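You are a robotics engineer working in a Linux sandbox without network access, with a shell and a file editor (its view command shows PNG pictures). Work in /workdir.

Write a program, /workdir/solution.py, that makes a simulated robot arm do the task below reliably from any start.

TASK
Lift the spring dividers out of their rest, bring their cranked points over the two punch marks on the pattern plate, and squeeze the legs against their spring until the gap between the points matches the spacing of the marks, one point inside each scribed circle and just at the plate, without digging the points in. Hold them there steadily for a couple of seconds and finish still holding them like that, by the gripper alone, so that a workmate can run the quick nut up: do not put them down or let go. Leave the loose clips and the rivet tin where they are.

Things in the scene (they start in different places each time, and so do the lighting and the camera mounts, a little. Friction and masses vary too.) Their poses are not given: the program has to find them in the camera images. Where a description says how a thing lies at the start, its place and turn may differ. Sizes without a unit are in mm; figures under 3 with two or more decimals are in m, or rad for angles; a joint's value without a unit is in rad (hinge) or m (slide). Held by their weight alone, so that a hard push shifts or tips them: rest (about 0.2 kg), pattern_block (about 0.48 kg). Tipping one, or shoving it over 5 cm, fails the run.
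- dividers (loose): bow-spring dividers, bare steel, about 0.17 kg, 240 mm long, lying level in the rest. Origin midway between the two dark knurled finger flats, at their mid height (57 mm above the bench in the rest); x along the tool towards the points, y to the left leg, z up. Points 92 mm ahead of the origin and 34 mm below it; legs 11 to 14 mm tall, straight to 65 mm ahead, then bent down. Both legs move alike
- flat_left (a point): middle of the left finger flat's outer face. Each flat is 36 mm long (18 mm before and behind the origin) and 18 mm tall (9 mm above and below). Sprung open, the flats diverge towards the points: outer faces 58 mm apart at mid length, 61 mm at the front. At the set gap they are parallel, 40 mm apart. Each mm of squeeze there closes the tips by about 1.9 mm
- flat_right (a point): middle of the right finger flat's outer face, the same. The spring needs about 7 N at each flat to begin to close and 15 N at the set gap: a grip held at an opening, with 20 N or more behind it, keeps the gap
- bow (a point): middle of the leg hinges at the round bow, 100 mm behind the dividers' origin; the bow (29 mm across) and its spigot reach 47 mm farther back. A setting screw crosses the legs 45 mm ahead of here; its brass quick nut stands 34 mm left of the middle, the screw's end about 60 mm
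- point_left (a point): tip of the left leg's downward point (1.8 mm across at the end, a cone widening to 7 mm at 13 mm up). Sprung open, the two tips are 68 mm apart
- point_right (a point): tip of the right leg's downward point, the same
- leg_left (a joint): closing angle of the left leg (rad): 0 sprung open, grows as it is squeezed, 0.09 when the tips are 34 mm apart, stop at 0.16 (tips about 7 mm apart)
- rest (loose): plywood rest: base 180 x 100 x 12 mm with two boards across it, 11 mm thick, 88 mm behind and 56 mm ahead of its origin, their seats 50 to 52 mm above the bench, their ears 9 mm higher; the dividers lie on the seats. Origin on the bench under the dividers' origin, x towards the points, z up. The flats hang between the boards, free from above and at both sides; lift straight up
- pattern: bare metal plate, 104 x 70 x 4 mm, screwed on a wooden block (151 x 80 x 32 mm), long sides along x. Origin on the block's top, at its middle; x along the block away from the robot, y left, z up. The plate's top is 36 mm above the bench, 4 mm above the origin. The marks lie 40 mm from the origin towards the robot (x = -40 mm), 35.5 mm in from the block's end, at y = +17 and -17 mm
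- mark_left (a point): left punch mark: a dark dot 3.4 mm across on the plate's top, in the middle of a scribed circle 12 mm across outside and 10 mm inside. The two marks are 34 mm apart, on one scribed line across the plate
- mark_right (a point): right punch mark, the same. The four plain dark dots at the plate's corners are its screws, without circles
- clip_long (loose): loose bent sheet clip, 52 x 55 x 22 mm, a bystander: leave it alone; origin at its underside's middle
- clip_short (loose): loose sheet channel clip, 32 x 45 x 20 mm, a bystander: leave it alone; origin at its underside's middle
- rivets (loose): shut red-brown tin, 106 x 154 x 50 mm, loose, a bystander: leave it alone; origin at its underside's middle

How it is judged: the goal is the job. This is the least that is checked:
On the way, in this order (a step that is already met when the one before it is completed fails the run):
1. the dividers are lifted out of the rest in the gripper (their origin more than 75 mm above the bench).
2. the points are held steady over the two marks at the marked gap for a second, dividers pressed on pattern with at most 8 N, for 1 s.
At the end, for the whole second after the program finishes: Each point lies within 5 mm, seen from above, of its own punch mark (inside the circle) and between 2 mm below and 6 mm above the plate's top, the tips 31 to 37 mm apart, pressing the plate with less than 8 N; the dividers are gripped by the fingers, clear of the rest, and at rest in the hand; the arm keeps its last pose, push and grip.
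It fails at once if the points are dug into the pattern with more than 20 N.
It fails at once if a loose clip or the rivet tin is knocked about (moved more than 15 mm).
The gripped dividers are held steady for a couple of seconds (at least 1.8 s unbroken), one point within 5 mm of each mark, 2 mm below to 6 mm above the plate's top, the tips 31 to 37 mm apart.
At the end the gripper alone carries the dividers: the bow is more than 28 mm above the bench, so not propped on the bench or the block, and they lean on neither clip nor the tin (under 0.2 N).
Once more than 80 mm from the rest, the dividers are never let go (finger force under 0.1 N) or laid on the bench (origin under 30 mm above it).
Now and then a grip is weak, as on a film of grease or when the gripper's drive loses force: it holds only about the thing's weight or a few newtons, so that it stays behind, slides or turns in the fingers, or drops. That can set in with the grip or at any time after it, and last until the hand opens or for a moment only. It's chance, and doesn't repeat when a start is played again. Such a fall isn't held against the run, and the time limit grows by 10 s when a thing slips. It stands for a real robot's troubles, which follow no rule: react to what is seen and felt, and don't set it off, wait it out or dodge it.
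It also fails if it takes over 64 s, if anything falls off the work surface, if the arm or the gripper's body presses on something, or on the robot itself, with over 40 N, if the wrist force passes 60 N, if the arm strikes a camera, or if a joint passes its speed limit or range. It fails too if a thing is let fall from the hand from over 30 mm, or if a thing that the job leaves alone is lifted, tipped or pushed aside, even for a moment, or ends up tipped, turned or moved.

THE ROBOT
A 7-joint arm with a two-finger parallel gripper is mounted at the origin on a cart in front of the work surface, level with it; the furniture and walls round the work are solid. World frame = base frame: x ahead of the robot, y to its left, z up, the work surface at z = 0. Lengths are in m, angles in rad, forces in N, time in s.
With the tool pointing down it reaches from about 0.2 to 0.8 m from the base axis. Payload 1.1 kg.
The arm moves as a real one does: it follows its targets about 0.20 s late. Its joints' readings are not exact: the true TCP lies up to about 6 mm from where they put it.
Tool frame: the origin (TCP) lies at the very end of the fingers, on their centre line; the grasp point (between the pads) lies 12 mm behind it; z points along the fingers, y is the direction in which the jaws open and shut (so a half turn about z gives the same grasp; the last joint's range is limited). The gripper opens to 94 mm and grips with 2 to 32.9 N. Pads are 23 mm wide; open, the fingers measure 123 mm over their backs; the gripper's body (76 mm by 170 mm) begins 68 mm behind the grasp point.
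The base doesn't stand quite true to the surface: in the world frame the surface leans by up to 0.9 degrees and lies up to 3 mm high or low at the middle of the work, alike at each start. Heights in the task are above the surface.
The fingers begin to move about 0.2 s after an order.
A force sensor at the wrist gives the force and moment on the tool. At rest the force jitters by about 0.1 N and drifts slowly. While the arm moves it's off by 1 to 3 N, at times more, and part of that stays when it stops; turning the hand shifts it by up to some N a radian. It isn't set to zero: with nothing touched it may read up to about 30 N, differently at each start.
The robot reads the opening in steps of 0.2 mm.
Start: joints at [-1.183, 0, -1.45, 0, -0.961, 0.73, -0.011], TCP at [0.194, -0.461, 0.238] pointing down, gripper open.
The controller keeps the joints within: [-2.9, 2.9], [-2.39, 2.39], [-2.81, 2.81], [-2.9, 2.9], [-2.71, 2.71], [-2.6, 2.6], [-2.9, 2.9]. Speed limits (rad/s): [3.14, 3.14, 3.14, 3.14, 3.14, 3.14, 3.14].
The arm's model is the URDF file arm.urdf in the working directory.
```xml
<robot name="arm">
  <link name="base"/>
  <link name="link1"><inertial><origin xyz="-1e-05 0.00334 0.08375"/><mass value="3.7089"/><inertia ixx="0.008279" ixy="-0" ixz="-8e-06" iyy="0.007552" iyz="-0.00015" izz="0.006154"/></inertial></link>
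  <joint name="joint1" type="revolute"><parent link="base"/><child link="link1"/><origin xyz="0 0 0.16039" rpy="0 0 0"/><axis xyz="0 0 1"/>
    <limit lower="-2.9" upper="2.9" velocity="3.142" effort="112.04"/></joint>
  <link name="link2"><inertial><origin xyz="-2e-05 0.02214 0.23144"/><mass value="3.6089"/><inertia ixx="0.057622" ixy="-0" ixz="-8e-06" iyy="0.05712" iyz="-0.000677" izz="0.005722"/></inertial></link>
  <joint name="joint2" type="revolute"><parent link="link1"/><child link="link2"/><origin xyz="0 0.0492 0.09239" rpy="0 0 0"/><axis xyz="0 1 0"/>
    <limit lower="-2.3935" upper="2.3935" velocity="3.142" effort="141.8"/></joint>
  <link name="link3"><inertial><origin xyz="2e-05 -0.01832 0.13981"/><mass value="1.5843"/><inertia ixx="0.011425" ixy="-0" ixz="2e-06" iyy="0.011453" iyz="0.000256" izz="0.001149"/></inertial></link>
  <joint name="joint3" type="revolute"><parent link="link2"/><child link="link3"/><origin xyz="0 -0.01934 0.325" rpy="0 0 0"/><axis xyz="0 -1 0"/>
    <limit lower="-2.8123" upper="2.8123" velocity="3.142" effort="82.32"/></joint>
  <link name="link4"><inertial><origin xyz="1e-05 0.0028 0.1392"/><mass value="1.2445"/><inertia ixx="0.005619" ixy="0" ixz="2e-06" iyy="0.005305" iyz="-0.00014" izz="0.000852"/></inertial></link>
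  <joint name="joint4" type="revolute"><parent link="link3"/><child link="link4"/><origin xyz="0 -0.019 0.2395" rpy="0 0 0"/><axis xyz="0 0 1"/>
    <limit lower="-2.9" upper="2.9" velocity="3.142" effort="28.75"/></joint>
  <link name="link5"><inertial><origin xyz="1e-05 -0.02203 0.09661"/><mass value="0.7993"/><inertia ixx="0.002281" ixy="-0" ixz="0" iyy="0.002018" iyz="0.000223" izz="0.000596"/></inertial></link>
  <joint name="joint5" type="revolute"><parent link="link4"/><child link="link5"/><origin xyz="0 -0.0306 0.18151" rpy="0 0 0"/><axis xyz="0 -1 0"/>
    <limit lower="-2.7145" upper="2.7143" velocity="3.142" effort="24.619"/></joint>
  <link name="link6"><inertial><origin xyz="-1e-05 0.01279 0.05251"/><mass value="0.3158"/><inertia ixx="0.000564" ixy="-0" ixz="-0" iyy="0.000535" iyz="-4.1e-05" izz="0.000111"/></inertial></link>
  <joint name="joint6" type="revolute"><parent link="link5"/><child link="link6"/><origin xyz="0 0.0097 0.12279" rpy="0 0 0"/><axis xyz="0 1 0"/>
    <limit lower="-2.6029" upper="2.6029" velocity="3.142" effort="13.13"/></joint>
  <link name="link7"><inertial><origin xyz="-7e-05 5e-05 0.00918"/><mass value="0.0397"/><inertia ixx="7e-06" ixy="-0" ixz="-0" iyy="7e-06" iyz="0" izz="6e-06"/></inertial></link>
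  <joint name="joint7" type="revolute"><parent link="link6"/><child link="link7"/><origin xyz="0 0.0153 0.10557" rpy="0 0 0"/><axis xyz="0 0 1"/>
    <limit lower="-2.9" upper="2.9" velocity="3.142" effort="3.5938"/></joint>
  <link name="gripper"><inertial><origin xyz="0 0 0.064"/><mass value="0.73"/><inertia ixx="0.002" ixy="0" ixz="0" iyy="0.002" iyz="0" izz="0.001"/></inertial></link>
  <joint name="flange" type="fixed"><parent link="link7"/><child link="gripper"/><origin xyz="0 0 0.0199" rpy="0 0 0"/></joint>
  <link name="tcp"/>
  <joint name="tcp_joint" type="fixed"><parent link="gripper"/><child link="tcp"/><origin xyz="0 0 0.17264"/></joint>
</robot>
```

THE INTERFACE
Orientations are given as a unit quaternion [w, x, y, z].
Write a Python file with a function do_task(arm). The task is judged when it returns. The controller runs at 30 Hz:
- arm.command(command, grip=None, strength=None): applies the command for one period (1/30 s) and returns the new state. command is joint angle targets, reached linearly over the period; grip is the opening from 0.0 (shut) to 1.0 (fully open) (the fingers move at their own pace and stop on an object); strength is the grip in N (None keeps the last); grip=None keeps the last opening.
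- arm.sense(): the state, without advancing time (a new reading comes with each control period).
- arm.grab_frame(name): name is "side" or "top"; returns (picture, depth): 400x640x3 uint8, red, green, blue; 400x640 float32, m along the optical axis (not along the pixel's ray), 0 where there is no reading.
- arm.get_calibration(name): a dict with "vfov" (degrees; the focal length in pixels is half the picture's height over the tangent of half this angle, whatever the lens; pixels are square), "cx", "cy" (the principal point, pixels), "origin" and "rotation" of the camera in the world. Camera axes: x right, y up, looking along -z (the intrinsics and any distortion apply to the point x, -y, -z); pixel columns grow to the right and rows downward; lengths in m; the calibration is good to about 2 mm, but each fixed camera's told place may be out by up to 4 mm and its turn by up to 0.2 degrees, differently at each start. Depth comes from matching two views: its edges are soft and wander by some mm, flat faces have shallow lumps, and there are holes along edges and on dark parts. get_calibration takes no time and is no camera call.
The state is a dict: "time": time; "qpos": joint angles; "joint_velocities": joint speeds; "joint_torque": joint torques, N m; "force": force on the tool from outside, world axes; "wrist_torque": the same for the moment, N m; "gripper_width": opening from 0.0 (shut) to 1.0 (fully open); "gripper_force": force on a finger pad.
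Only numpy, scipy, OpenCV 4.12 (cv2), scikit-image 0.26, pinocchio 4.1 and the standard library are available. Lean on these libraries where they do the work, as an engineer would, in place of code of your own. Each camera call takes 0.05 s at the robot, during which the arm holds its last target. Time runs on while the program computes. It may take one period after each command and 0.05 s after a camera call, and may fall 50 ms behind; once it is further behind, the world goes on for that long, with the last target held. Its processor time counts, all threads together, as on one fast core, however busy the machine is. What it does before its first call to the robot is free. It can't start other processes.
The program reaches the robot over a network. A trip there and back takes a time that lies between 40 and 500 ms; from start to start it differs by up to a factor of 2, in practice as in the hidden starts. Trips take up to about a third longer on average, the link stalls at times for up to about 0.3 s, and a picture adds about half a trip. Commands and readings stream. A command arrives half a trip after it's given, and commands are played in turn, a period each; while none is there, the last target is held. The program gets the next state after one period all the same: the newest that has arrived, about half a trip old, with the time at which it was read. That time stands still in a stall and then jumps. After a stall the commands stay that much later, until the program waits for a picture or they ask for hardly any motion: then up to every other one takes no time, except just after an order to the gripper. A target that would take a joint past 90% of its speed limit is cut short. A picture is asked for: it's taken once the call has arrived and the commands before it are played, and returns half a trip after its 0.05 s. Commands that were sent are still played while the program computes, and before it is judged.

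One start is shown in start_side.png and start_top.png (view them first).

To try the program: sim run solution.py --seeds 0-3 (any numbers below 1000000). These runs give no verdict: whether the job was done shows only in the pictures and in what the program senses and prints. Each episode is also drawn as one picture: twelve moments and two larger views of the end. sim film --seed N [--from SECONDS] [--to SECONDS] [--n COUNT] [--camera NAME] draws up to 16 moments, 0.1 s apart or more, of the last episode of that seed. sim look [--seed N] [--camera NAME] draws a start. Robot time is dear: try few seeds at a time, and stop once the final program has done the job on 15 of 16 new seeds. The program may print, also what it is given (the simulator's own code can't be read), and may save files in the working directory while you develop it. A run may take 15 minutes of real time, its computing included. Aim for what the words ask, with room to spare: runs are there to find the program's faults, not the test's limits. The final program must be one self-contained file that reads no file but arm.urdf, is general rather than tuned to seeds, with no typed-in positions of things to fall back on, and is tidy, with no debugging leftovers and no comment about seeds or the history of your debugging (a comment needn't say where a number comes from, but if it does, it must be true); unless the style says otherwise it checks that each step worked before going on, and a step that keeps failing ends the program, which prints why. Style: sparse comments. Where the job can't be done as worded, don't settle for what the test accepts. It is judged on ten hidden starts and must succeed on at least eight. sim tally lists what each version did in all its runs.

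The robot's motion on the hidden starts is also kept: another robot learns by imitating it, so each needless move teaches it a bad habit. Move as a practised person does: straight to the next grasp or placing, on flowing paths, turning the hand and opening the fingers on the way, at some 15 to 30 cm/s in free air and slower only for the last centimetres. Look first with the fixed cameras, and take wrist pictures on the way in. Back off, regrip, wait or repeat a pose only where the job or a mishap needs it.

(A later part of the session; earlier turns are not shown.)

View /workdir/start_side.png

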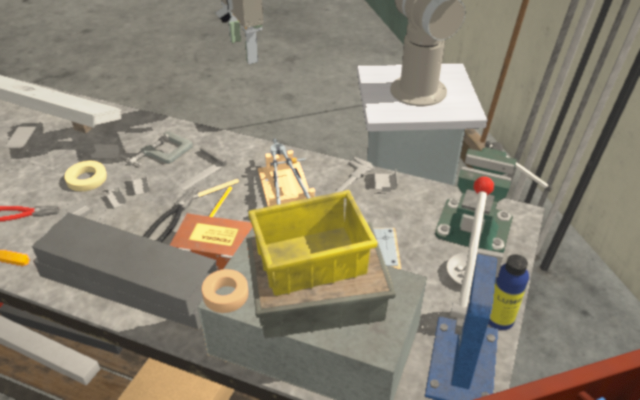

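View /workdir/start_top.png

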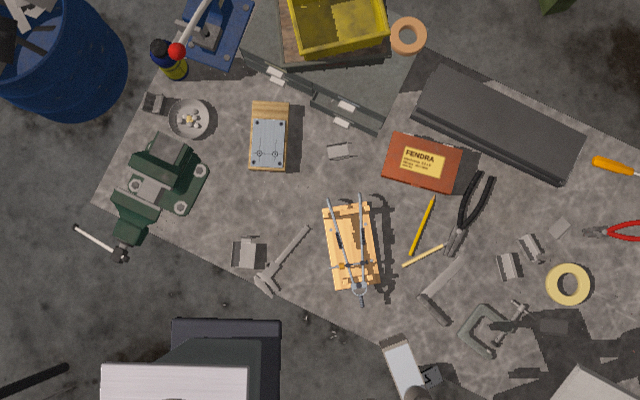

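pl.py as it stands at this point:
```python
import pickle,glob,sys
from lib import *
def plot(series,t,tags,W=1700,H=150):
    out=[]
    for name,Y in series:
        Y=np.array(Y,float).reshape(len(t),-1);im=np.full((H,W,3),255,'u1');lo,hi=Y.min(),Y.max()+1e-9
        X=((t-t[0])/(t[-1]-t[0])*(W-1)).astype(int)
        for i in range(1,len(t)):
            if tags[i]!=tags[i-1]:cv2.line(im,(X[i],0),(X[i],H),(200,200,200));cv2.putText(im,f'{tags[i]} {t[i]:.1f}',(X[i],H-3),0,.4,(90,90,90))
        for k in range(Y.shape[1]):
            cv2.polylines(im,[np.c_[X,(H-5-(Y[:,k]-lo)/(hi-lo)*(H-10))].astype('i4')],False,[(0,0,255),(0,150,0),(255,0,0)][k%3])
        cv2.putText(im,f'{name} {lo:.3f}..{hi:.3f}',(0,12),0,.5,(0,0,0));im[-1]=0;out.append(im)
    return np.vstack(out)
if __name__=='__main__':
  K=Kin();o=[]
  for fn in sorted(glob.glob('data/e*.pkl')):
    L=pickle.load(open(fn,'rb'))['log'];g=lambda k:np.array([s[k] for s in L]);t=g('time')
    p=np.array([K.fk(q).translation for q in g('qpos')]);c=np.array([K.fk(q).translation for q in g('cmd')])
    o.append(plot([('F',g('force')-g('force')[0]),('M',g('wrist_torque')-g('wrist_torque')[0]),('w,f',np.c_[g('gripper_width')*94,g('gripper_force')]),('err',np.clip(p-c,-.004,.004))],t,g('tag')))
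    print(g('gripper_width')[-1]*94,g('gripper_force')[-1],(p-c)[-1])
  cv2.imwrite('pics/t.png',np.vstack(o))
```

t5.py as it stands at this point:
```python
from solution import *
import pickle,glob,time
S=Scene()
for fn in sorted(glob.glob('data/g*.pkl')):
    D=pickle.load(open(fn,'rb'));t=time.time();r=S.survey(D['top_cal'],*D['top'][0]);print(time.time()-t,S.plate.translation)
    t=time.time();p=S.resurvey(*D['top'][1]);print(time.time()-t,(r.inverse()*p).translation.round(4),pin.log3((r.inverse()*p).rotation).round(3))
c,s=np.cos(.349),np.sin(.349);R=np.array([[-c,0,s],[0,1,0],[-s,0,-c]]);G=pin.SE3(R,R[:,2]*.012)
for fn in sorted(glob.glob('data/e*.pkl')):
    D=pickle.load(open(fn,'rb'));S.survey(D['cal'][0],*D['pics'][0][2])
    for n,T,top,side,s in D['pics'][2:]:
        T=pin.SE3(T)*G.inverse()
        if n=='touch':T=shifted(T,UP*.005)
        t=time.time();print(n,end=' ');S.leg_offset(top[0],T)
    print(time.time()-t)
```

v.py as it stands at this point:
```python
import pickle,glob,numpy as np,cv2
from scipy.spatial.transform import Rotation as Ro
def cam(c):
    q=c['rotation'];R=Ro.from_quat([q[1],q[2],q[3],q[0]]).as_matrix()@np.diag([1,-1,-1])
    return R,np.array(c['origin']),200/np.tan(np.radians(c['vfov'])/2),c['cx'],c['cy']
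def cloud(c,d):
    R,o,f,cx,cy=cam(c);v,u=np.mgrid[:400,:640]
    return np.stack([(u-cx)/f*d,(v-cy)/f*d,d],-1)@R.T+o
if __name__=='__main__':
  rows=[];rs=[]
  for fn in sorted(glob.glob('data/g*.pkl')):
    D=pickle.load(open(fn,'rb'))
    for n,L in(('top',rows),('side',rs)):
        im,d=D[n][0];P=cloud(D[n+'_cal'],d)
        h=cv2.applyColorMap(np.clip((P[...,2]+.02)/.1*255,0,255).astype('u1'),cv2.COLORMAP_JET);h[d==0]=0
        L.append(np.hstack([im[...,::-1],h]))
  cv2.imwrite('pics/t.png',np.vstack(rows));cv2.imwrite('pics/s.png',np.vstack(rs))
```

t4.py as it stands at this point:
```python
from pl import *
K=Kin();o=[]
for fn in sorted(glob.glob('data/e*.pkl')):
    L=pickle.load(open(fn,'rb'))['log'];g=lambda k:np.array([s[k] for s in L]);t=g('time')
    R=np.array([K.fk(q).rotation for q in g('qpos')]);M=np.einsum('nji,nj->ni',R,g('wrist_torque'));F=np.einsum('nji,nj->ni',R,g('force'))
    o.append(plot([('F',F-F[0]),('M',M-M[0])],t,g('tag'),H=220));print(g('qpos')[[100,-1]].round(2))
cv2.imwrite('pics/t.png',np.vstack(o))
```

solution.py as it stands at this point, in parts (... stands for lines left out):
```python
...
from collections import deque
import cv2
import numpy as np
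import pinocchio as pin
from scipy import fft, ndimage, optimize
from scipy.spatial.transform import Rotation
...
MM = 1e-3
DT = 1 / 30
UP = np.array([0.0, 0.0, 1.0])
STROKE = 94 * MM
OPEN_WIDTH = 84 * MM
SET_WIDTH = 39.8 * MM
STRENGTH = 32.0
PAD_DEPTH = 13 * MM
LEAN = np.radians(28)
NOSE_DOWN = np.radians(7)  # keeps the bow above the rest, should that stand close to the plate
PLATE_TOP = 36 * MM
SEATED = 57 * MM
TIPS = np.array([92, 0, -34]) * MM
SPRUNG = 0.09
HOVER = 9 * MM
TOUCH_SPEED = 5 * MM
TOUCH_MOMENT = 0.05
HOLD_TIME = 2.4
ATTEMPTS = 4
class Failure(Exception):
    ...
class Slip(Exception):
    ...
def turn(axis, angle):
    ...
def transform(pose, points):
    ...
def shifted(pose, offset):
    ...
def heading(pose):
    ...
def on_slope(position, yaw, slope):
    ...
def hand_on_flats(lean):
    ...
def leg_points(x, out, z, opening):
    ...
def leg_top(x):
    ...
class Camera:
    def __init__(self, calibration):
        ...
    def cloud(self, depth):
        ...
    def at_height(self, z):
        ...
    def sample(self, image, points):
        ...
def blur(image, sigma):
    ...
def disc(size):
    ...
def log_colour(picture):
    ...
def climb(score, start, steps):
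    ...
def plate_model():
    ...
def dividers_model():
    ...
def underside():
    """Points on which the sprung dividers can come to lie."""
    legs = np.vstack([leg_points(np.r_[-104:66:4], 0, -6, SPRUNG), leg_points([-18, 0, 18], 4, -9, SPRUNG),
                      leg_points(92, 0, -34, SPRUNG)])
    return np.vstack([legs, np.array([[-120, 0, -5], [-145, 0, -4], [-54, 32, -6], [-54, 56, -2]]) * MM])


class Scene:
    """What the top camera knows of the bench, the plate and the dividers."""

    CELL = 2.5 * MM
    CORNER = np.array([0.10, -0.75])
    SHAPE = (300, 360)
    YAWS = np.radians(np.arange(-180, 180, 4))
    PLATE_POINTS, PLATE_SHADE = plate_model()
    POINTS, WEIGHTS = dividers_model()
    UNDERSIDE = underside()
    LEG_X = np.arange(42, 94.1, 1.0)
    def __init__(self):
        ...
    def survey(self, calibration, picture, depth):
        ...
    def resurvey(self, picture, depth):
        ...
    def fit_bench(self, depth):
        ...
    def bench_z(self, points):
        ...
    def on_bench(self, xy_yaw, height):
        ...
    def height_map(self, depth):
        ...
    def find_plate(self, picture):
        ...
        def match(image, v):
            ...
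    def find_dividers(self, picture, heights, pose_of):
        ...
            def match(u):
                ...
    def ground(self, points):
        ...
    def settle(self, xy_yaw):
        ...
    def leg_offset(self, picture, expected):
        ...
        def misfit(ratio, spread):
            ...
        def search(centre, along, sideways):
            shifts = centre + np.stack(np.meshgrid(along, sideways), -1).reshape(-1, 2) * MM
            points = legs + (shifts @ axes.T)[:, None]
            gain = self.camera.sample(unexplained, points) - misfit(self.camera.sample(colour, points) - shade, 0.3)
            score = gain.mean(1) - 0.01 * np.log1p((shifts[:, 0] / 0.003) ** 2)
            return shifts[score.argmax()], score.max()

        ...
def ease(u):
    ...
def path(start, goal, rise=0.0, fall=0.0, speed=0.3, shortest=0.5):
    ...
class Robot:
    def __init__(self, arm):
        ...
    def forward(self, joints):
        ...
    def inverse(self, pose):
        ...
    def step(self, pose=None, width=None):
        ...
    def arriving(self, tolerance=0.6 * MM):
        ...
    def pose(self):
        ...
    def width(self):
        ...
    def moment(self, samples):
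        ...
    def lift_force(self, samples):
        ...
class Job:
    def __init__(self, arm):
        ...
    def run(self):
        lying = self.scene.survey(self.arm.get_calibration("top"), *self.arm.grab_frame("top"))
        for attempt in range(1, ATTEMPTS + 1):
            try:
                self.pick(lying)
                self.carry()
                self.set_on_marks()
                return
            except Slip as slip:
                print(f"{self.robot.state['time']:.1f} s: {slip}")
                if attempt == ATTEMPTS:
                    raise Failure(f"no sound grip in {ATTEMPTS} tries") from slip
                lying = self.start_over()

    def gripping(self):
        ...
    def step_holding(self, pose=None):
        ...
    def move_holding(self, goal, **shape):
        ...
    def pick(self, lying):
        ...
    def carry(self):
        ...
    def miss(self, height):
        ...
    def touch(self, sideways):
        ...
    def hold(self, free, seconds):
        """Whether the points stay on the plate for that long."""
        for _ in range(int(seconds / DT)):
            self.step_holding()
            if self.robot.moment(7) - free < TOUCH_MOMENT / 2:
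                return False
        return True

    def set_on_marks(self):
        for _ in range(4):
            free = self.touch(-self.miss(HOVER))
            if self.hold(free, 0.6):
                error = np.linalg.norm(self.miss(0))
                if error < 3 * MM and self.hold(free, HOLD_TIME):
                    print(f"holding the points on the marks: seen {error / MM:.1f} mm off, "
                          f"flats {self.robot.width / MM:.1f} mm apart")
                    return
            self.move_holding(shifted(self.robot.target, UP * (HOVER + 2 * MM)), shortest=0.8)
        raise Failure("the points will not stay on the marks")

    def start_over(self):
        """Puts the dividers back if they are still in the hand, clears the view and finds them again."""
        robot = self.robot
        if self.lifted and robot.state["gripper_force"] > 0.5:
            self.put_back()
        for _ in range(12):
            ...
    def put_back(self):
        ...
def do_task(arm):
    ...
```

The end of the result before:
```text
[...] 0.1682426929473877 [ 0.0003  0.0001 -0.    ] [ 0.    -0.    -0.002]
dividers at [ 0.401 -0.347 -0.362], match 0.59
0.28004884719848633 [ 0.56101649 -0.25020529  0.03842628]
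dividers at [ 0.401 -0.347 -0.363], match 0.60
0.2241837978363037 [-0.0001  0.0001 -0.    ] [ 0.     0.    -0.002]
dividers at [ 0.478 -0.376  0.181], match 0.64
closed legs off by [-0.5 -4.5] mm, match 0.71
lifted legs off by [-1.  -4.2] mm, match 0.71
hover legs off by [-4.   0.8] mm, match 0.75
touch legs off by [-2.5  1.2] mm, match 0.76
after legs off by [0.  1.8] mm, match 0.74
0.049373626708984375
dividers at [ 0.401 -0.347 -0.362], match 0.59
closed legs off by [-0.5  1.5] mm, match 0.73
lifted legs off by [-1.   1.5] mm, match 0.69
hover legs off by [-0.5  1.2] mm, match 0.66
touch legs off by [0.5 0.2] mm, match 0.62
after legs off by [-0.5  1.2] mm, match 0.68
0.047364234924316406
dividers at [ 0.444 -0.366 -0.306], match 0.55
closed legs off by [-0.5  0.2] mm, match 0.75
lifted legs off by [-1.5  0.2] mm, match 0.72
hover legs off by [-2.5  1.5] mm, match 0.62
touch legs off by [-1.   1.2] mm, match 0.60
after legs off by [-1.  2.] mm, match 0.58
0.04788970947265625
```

```bash
cd /workdir; python3 - <<'E'
s=open('solution.py').read()
s=s.replace("LEG_X = np.arange(42, 94.1, 1.0)","LEG_X = np.arange(26, 94.1, 1.0)")
s=s.replace("""            score = gain.mean(1) - 0.01 * np.log1p((shifts[:, 0] / 0.003) ** 2)
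""","""            clear_of_hand = np.clip(np.tile(self.LEG_X, 6) + shifts[:, :1] / MM - 48, 0, 1)
            score = (gain * clear_of_hand).sum(1) / (6 * 46) - 0.004 * np.log1p((shifts[:, 0] / 0.003) ** 2)
""")
open('solution.py','w').write(s)
E
cat > ov.py <<'E'
from solution import *
def overlay(S,pic,T,off,hx=45,hy=32,k=5):
    X,Y=np.meshgrid(np.arange(15,-2*hx+15,-1/k),np.arange(hy,-hy,-1/k),indexing='ij')
    C=pin.SE3(turn('z',heading(T)),transform(T,TIPS))
    im=S.camera.sample(pic,transform(C,np.dstack([X,Y,0*X])*MM))
    def px(p):
        d=p-S.camera.origin;p=S.camera.origin+d*((C.translation[2]-S.camera.origin[2])/d[:,2:]);l=transform(C.inverse(),p)/MM
        return np.c_[(hy-l[:,1])*k,(15-l[:,0])*k].round().astype(int)
    if off is not None:
        T=shifted(T,off);x=np.array([50,60,66,72,80,88,92])
        for p in px(transform(T,np.vstack([leg_points(x,3.2,leg_top(x)-2,0),leg_points(x,-3.2,leg_top(x)-2,0),leg_points(95.5,0,-20,0)]))):cv2.circle(im,p,1,(255,0,0),-1)
        for p in px(transform(T,leg_points(92,0,-34,0))):cv2.circle(im,p,2,(0,255,0),-1)
    return im
E
cat > t5.py <<'E'
from ov import *
import pickle,glob,time
S=Scene();rows=[]
c,s=np.cos(.349),np.sin(.349);R=np.array([[-c,0,s],[0,1,0],[-s,0,-c]]);G=pin.SE3(R,R[:,2]*.012)
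for fn in sorted(glob.glob('data/e*.pkl')):
    D=pickle.load(open(fn,'rb'));S.survey(D['cal'][0],*D['pics'][0][2]);r=[]
    for n,T,top,side,s in D['pics'][2:]:
        T=pin.SE3(T)*G.inverse()
        if n=='touch':T=shifted(T,UP*.005)
        print(n,end=' ');r.append(overlay(S,top[0],T,S.leg_offset(top[0],T)))
    rows.append(np.hstack(r))
cv2.imwrite('pics/t.png',np.vstack(rows)[...,::-1])
E
python3 t5.py
```

View /workdir/pics/t.png

```text
dividers at [ 0.478 -0.376  0.181], match 0.64
closed legs off by [ 0.5 -4.8] mm, match 0.71
lifted legs off by [ 0.5 -4.2] mm, match 0.69
hover legs off by [1.5 0.5] mm, match 0.74
touch legs off by [3.  1.2] mm, match 0.77
after legs off by [3.5 2. ] mm, match 0.75
dividers at [ 0.401 -0.347 -0.362], match 0.59
closed legs off by [0.5 1.5] mm, match 0.70
lifted legs off by [0.  1.5] mm, match 0.65
hover legs off by [0.5 1. ] mm, match 0.62
touch legs off by [2.  0.2] mm, match 0.60
after legs off by [1.  1.2] mm, match 0.65
dividers at [ 0.444 -0.366 -0.306], match 0.55
closed legs off by [0.  0.5] mm, match 0.73
lifted legs off by [-1.   0.2] mm, match 0.68
hover legs off by [0.  1.2] mm, match 0.57
touch legs off by [2.  1.2] mm, match 0.60
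after legs off by [2.5 2. ] mm, match 0.57
```

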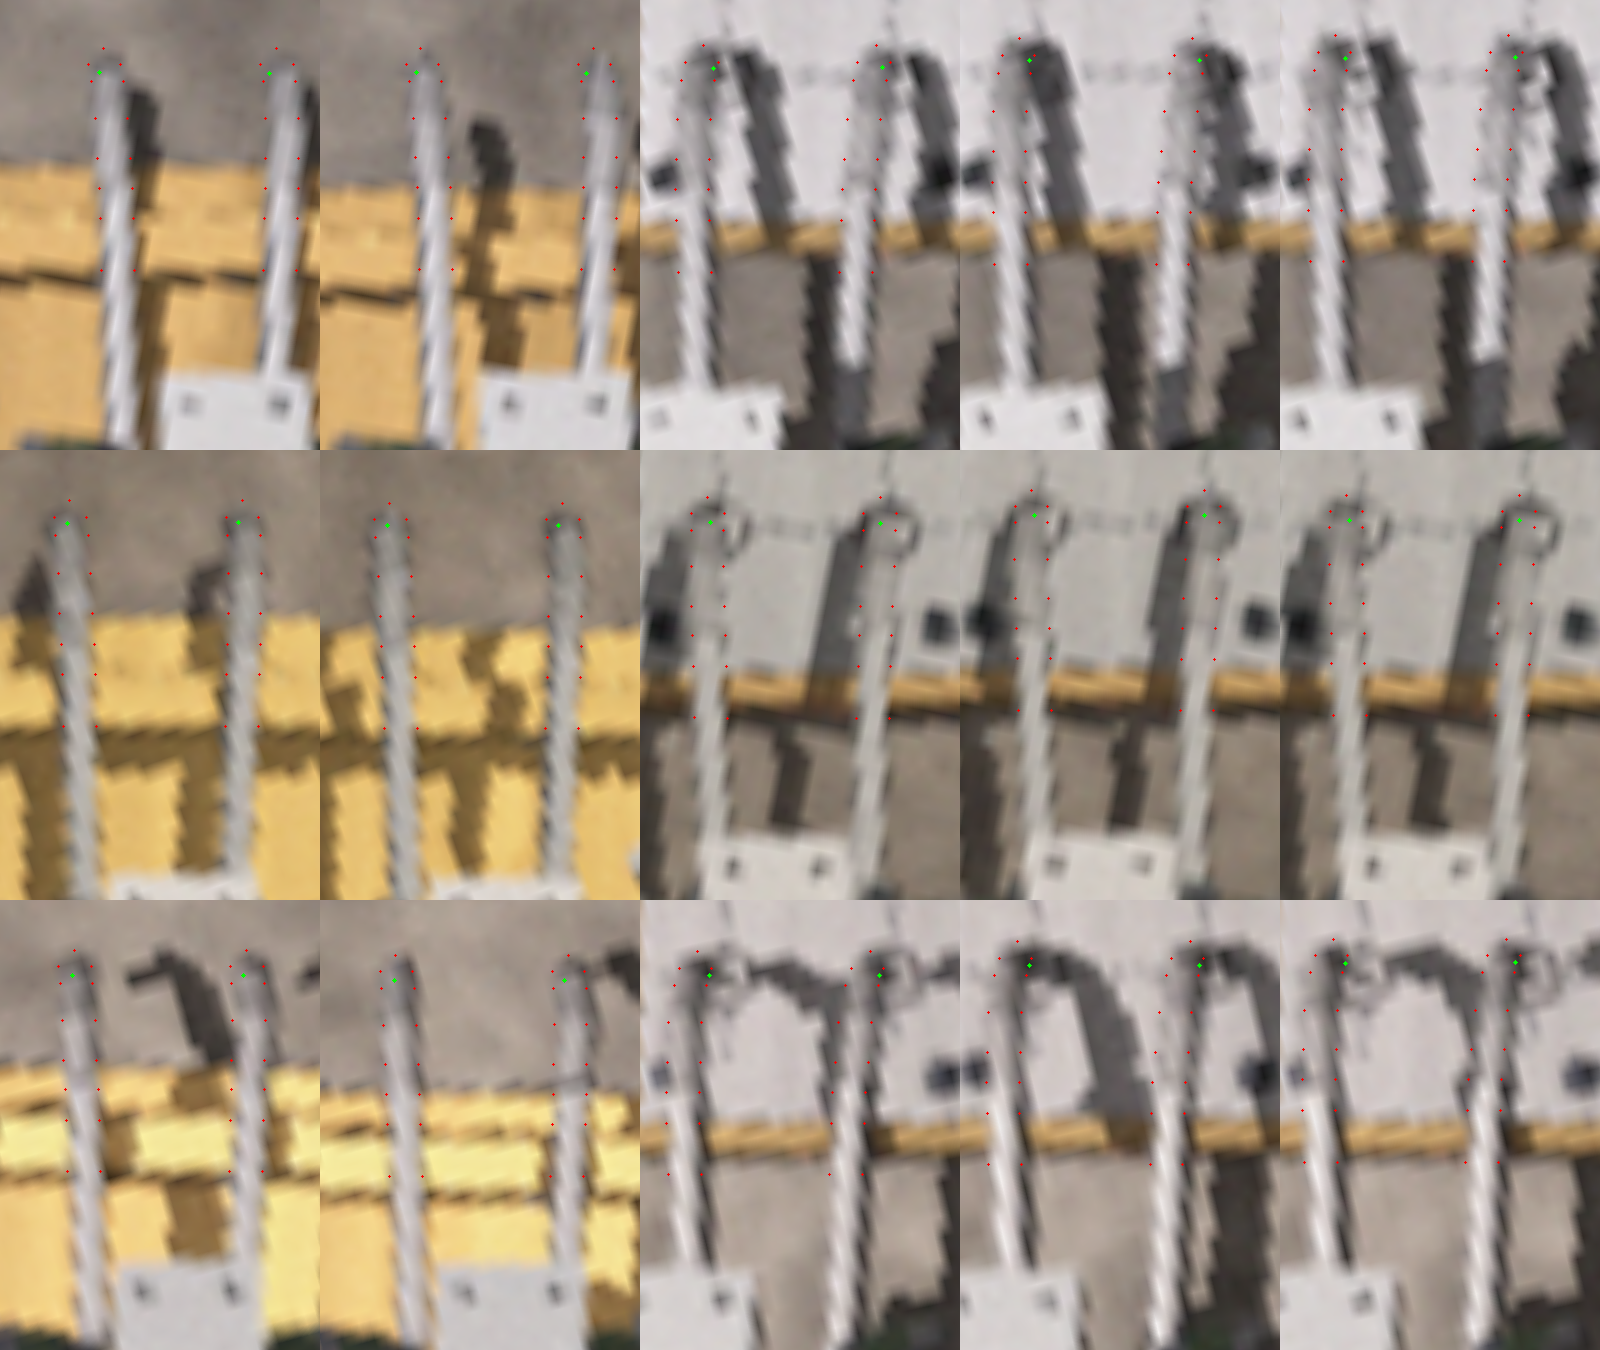

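```bash
cd /workdir; mkdir -p rec; cat > harness.py <<'E'

import pickle, sys, time as _t
_real = do_task
FAULT = None
class _Arm:
    def __init__(s, a): s.a=a; s.log=[]; s.pics=[]; s.last={}
    def sense(s): return s.a.sense()
    def get_calibration(s,n): return s.a.get_calibration(n)
    def grab_frame(s,n):
        r=s.a.grab_frame(n); s.pics.append((s.a.sense()['time'],r)); return r
    def command(s,q,grip=None,strength=None):
        f=sys._getframe(1);names=[]
        while f: names.append(f.f_code.co_name); f=f.f_back
        tag=next((n for n in names if n in('pick','carry','touch','hold','set_on_marks','put_back','start_over')),'?')
        if FAULT: grip,strength=FAULT(s,tag,grip,strength)
        st=s.a.command(q,grip=grip,strength=strength); s.log.append(dict(st,cmd=np.array(q),tag=tag)); return st
_legs=[];_lo=Scene.leg_offset
def _leg(self,pic,T,*a):
    r=_lo(self,pic,T,*a);_legs.append((pic,T.homogeneous,r));return r
Scene.leg_offset=_leg
def do_task(arm):
    A=_Arm(arm)
    try: _real(A)
    finally:
        print('end', arm.sense()['time'])
        name='rec/%d.pkl'%(_t.time()*1000%1e9);print(name)
        pickle.dump(dict(log=A.log,pics=A.pics,legs=_legs,cal=arm.get_calibration('top'),scal=arm.get_calibration('side'),side=arm.grab_frame('side'),top=arm.grab_frame('top')),open(name,'wb'))
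E
cat > show.py <<'E'
from ov import *
from pl import plot,Kin
import pickle,glob,sys,io,contextlib
fs=sorted(glob.glob('rec/*.pkl'))[-int(sys.argv[1]):] if sys.argv[1].isdigit() else sys.argv[1:]
S=Scene();K=Kin();ims=[];o=[]
for fn in fs:
    D=pickle.load(open(fn,'rb'))
    with contextlib.redirect_stdout(io.StringIO()):S.survey(D['cal'],*D['pics'][0][1])
    r=[overlay(S,p,pin.SE3(T),off,hx=35) for p,T,off in (D['legs'][:1]+D['legs'][-1:])] or [np.zeros((350,640,3),'u1')]
    c2=Camera(D['scal']);l=(S.plate.translation+[-.03,0,.02]-c2.origin)@c2.rotation;u,v=(l[:2]/l[2]*c2.focal+c2.centre).astype(int)
    r.append(cv2.resize(D['side'][0][v-42:v+28,u-28:u+28],None,fx=5,fy=5,interpolation=cv2.INTER_CUBIC))
    im=np.hstack(r).copy();cv2.putText(im,fn,(2,14),0,.5,(255,255,0));ims.append(im)
    L=D['log'];g=lambda k:np.array([s[k] for s in L]);t=g('time');P=[K.fk(q) for q in g('qpos')]
    M=np.einsum('nji,nj->ni',np.array([p.rotation for p in P]),g('wrist_torque'));p=np.array([p.translation for p in P]);c=np.array([K.fk(q).translation for q in g('cmd')])
    o.append(plot([(fn+' M',M-M[0]),('w,f,z',np.c_[g('gripper_width')*94,g('gripper_force')*4,np.minimum(p[:,2],.14)*1e3-40])],t,g('tag'),H=120))
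    tg=g('tag');h=tg=='hold'
    if h.any():
        i=np.where(tg=='touch')[0][0];print(fn,'drop to contact mm %.1f'%((c[i,2]-c[-1,2])*1e3),'hold moment %.3f'%(M[i-5:i,1].mean()-M[-10:,1].mean()),'dFz %.2f'%(g('force')[-10:,2].mean()-g('force')[i-5:i,2].mean()),'q',g('qpos')[-1].round(2))
if len(ims)%2:ims.append(ims[0]*0)
cv2.imwrite('pics/t.png',np.vstack([np.hstack(ims[i:i+2]) for i in range(0,len(ims),2)])[...,::-1]);cv2.imwrite('pics/s.png',np.vstack(o))
E
cat solution.py harness.py > dev.py; sim run dev.py --seeds 1,8,10,14 || sim run dev.py --seeds 11-14; python3 show.py 4
```

View /workdir/pics/t.png

View /workdir/pics/s.png

```text
seed 1: ran (12.83 s, 0.36 s of it while the program computed)
  peaks (forces smoothed over 0.04 s; joint_speed as a share of its limit): {'wrist_N': 2.94, 'joint_speed': 0.35}
  printed:
    dividers at [ 0.401 -0.347 -0.362], match 0.59
    legs off by [-1.5  0.8] mm, match 0.55
    legs off by [0.  0.2] mm, match 0.54
    holding the points on the marks: seen 0.2 mm off, flats 40.1 mm apart
    end 10.975
    rec/218295983.pkl
seed 8: ran (13.5 s, 0.22 s of it while the program computed)
  peaks (forces smoothed over 0.04 s; joint_speed as a share of its limit): {'wrist_N': 2.56, 'joint_speed': 0.43}
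  printed:
    dividers at [ 0.478 -0.395 -0.139], match 0.60
    legs off by [-1.  -3.2] mm, match 0.51
    legs off by [ 0.  -0.8] mm, match 0.50
    holding the points on the marks: seen 0.7 mm off, flats 40.1 mm apart
    end 11.725
    rec/218298386.pkl
seed 10: ran (13.23 s, 0.12 s of it while the program computed)
  peaks (forces smoothed over 0.04 s; joint_speed as a share of its limit): {'wrist_N': 2.52, 'joint_speed': 0.51}
  printed:
    dividers at [ 0.428 -0.383 -0.117], match 0.55
    legs off by [-2.   1.2] mm, match 0.60
    legs off by [ 0.5 -0.5] mm, match 0.57
    holding the points on the marks: seen 0.7 mm off, flats 40.1 mm apart
    end 11.5083
    rec/218296077.pkl
seed 14: ran (13.63 s, 0.25 s of it while the program computed)
  peaks (forces smoothed over 0.04 s; joint_speed as a share of its limit): {'wrist_N': 2.55, 'joint_speed': 0.63}
  printed:
    dividers at [ 0.421 -0.389  0.109], match 0.60
    legs off by [0.5 1.2] mm, match 0.46
    legs off by [ 0.5 -0.2] mm, match 0.54
    holding the points on the marks: seen 0.6 mm off, flats 40.1 mm apart
    end 11.6917
    rec/218296689.pkl
seed 1 drawn, picture: /workdir/pics/film_11_1.png
seed 8 drawn, picture: /workdir/pics/film_11_8.png
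seed 10 drawn, picture: /workdir/pics/film_11_10.png
seed 14 drawn, picture: /workdir/pics/film_11_14.png
4 run
rec/218295983.pkl drop to contact mm 10.3 hold moment 0.305 dFz 2.71 q [-0.71  0.03 -1.84  0.32 -0.75  0.31 -1.01]
rec/218296077.pkl drop to contact mm 11.2 hold moment 0.323 dFz 2.34 q [-0.21 -0.42 -2.21 -0.   -0.88  0.11  0.01]
rec/218296689.pkl drop to contact mm 10.8 hold moment 0.387 dFz 2.74 q [-0.49 -0.04 -1.92  0.25 -0.75  0.22 -0.74]
rec/218298386.pkl drop to contact mm 9.8 hold moment 0.279 dFz 1.97 q [-0.56 -0.36 -2.18  0.25 -0.87  0.17 -0.75]
```

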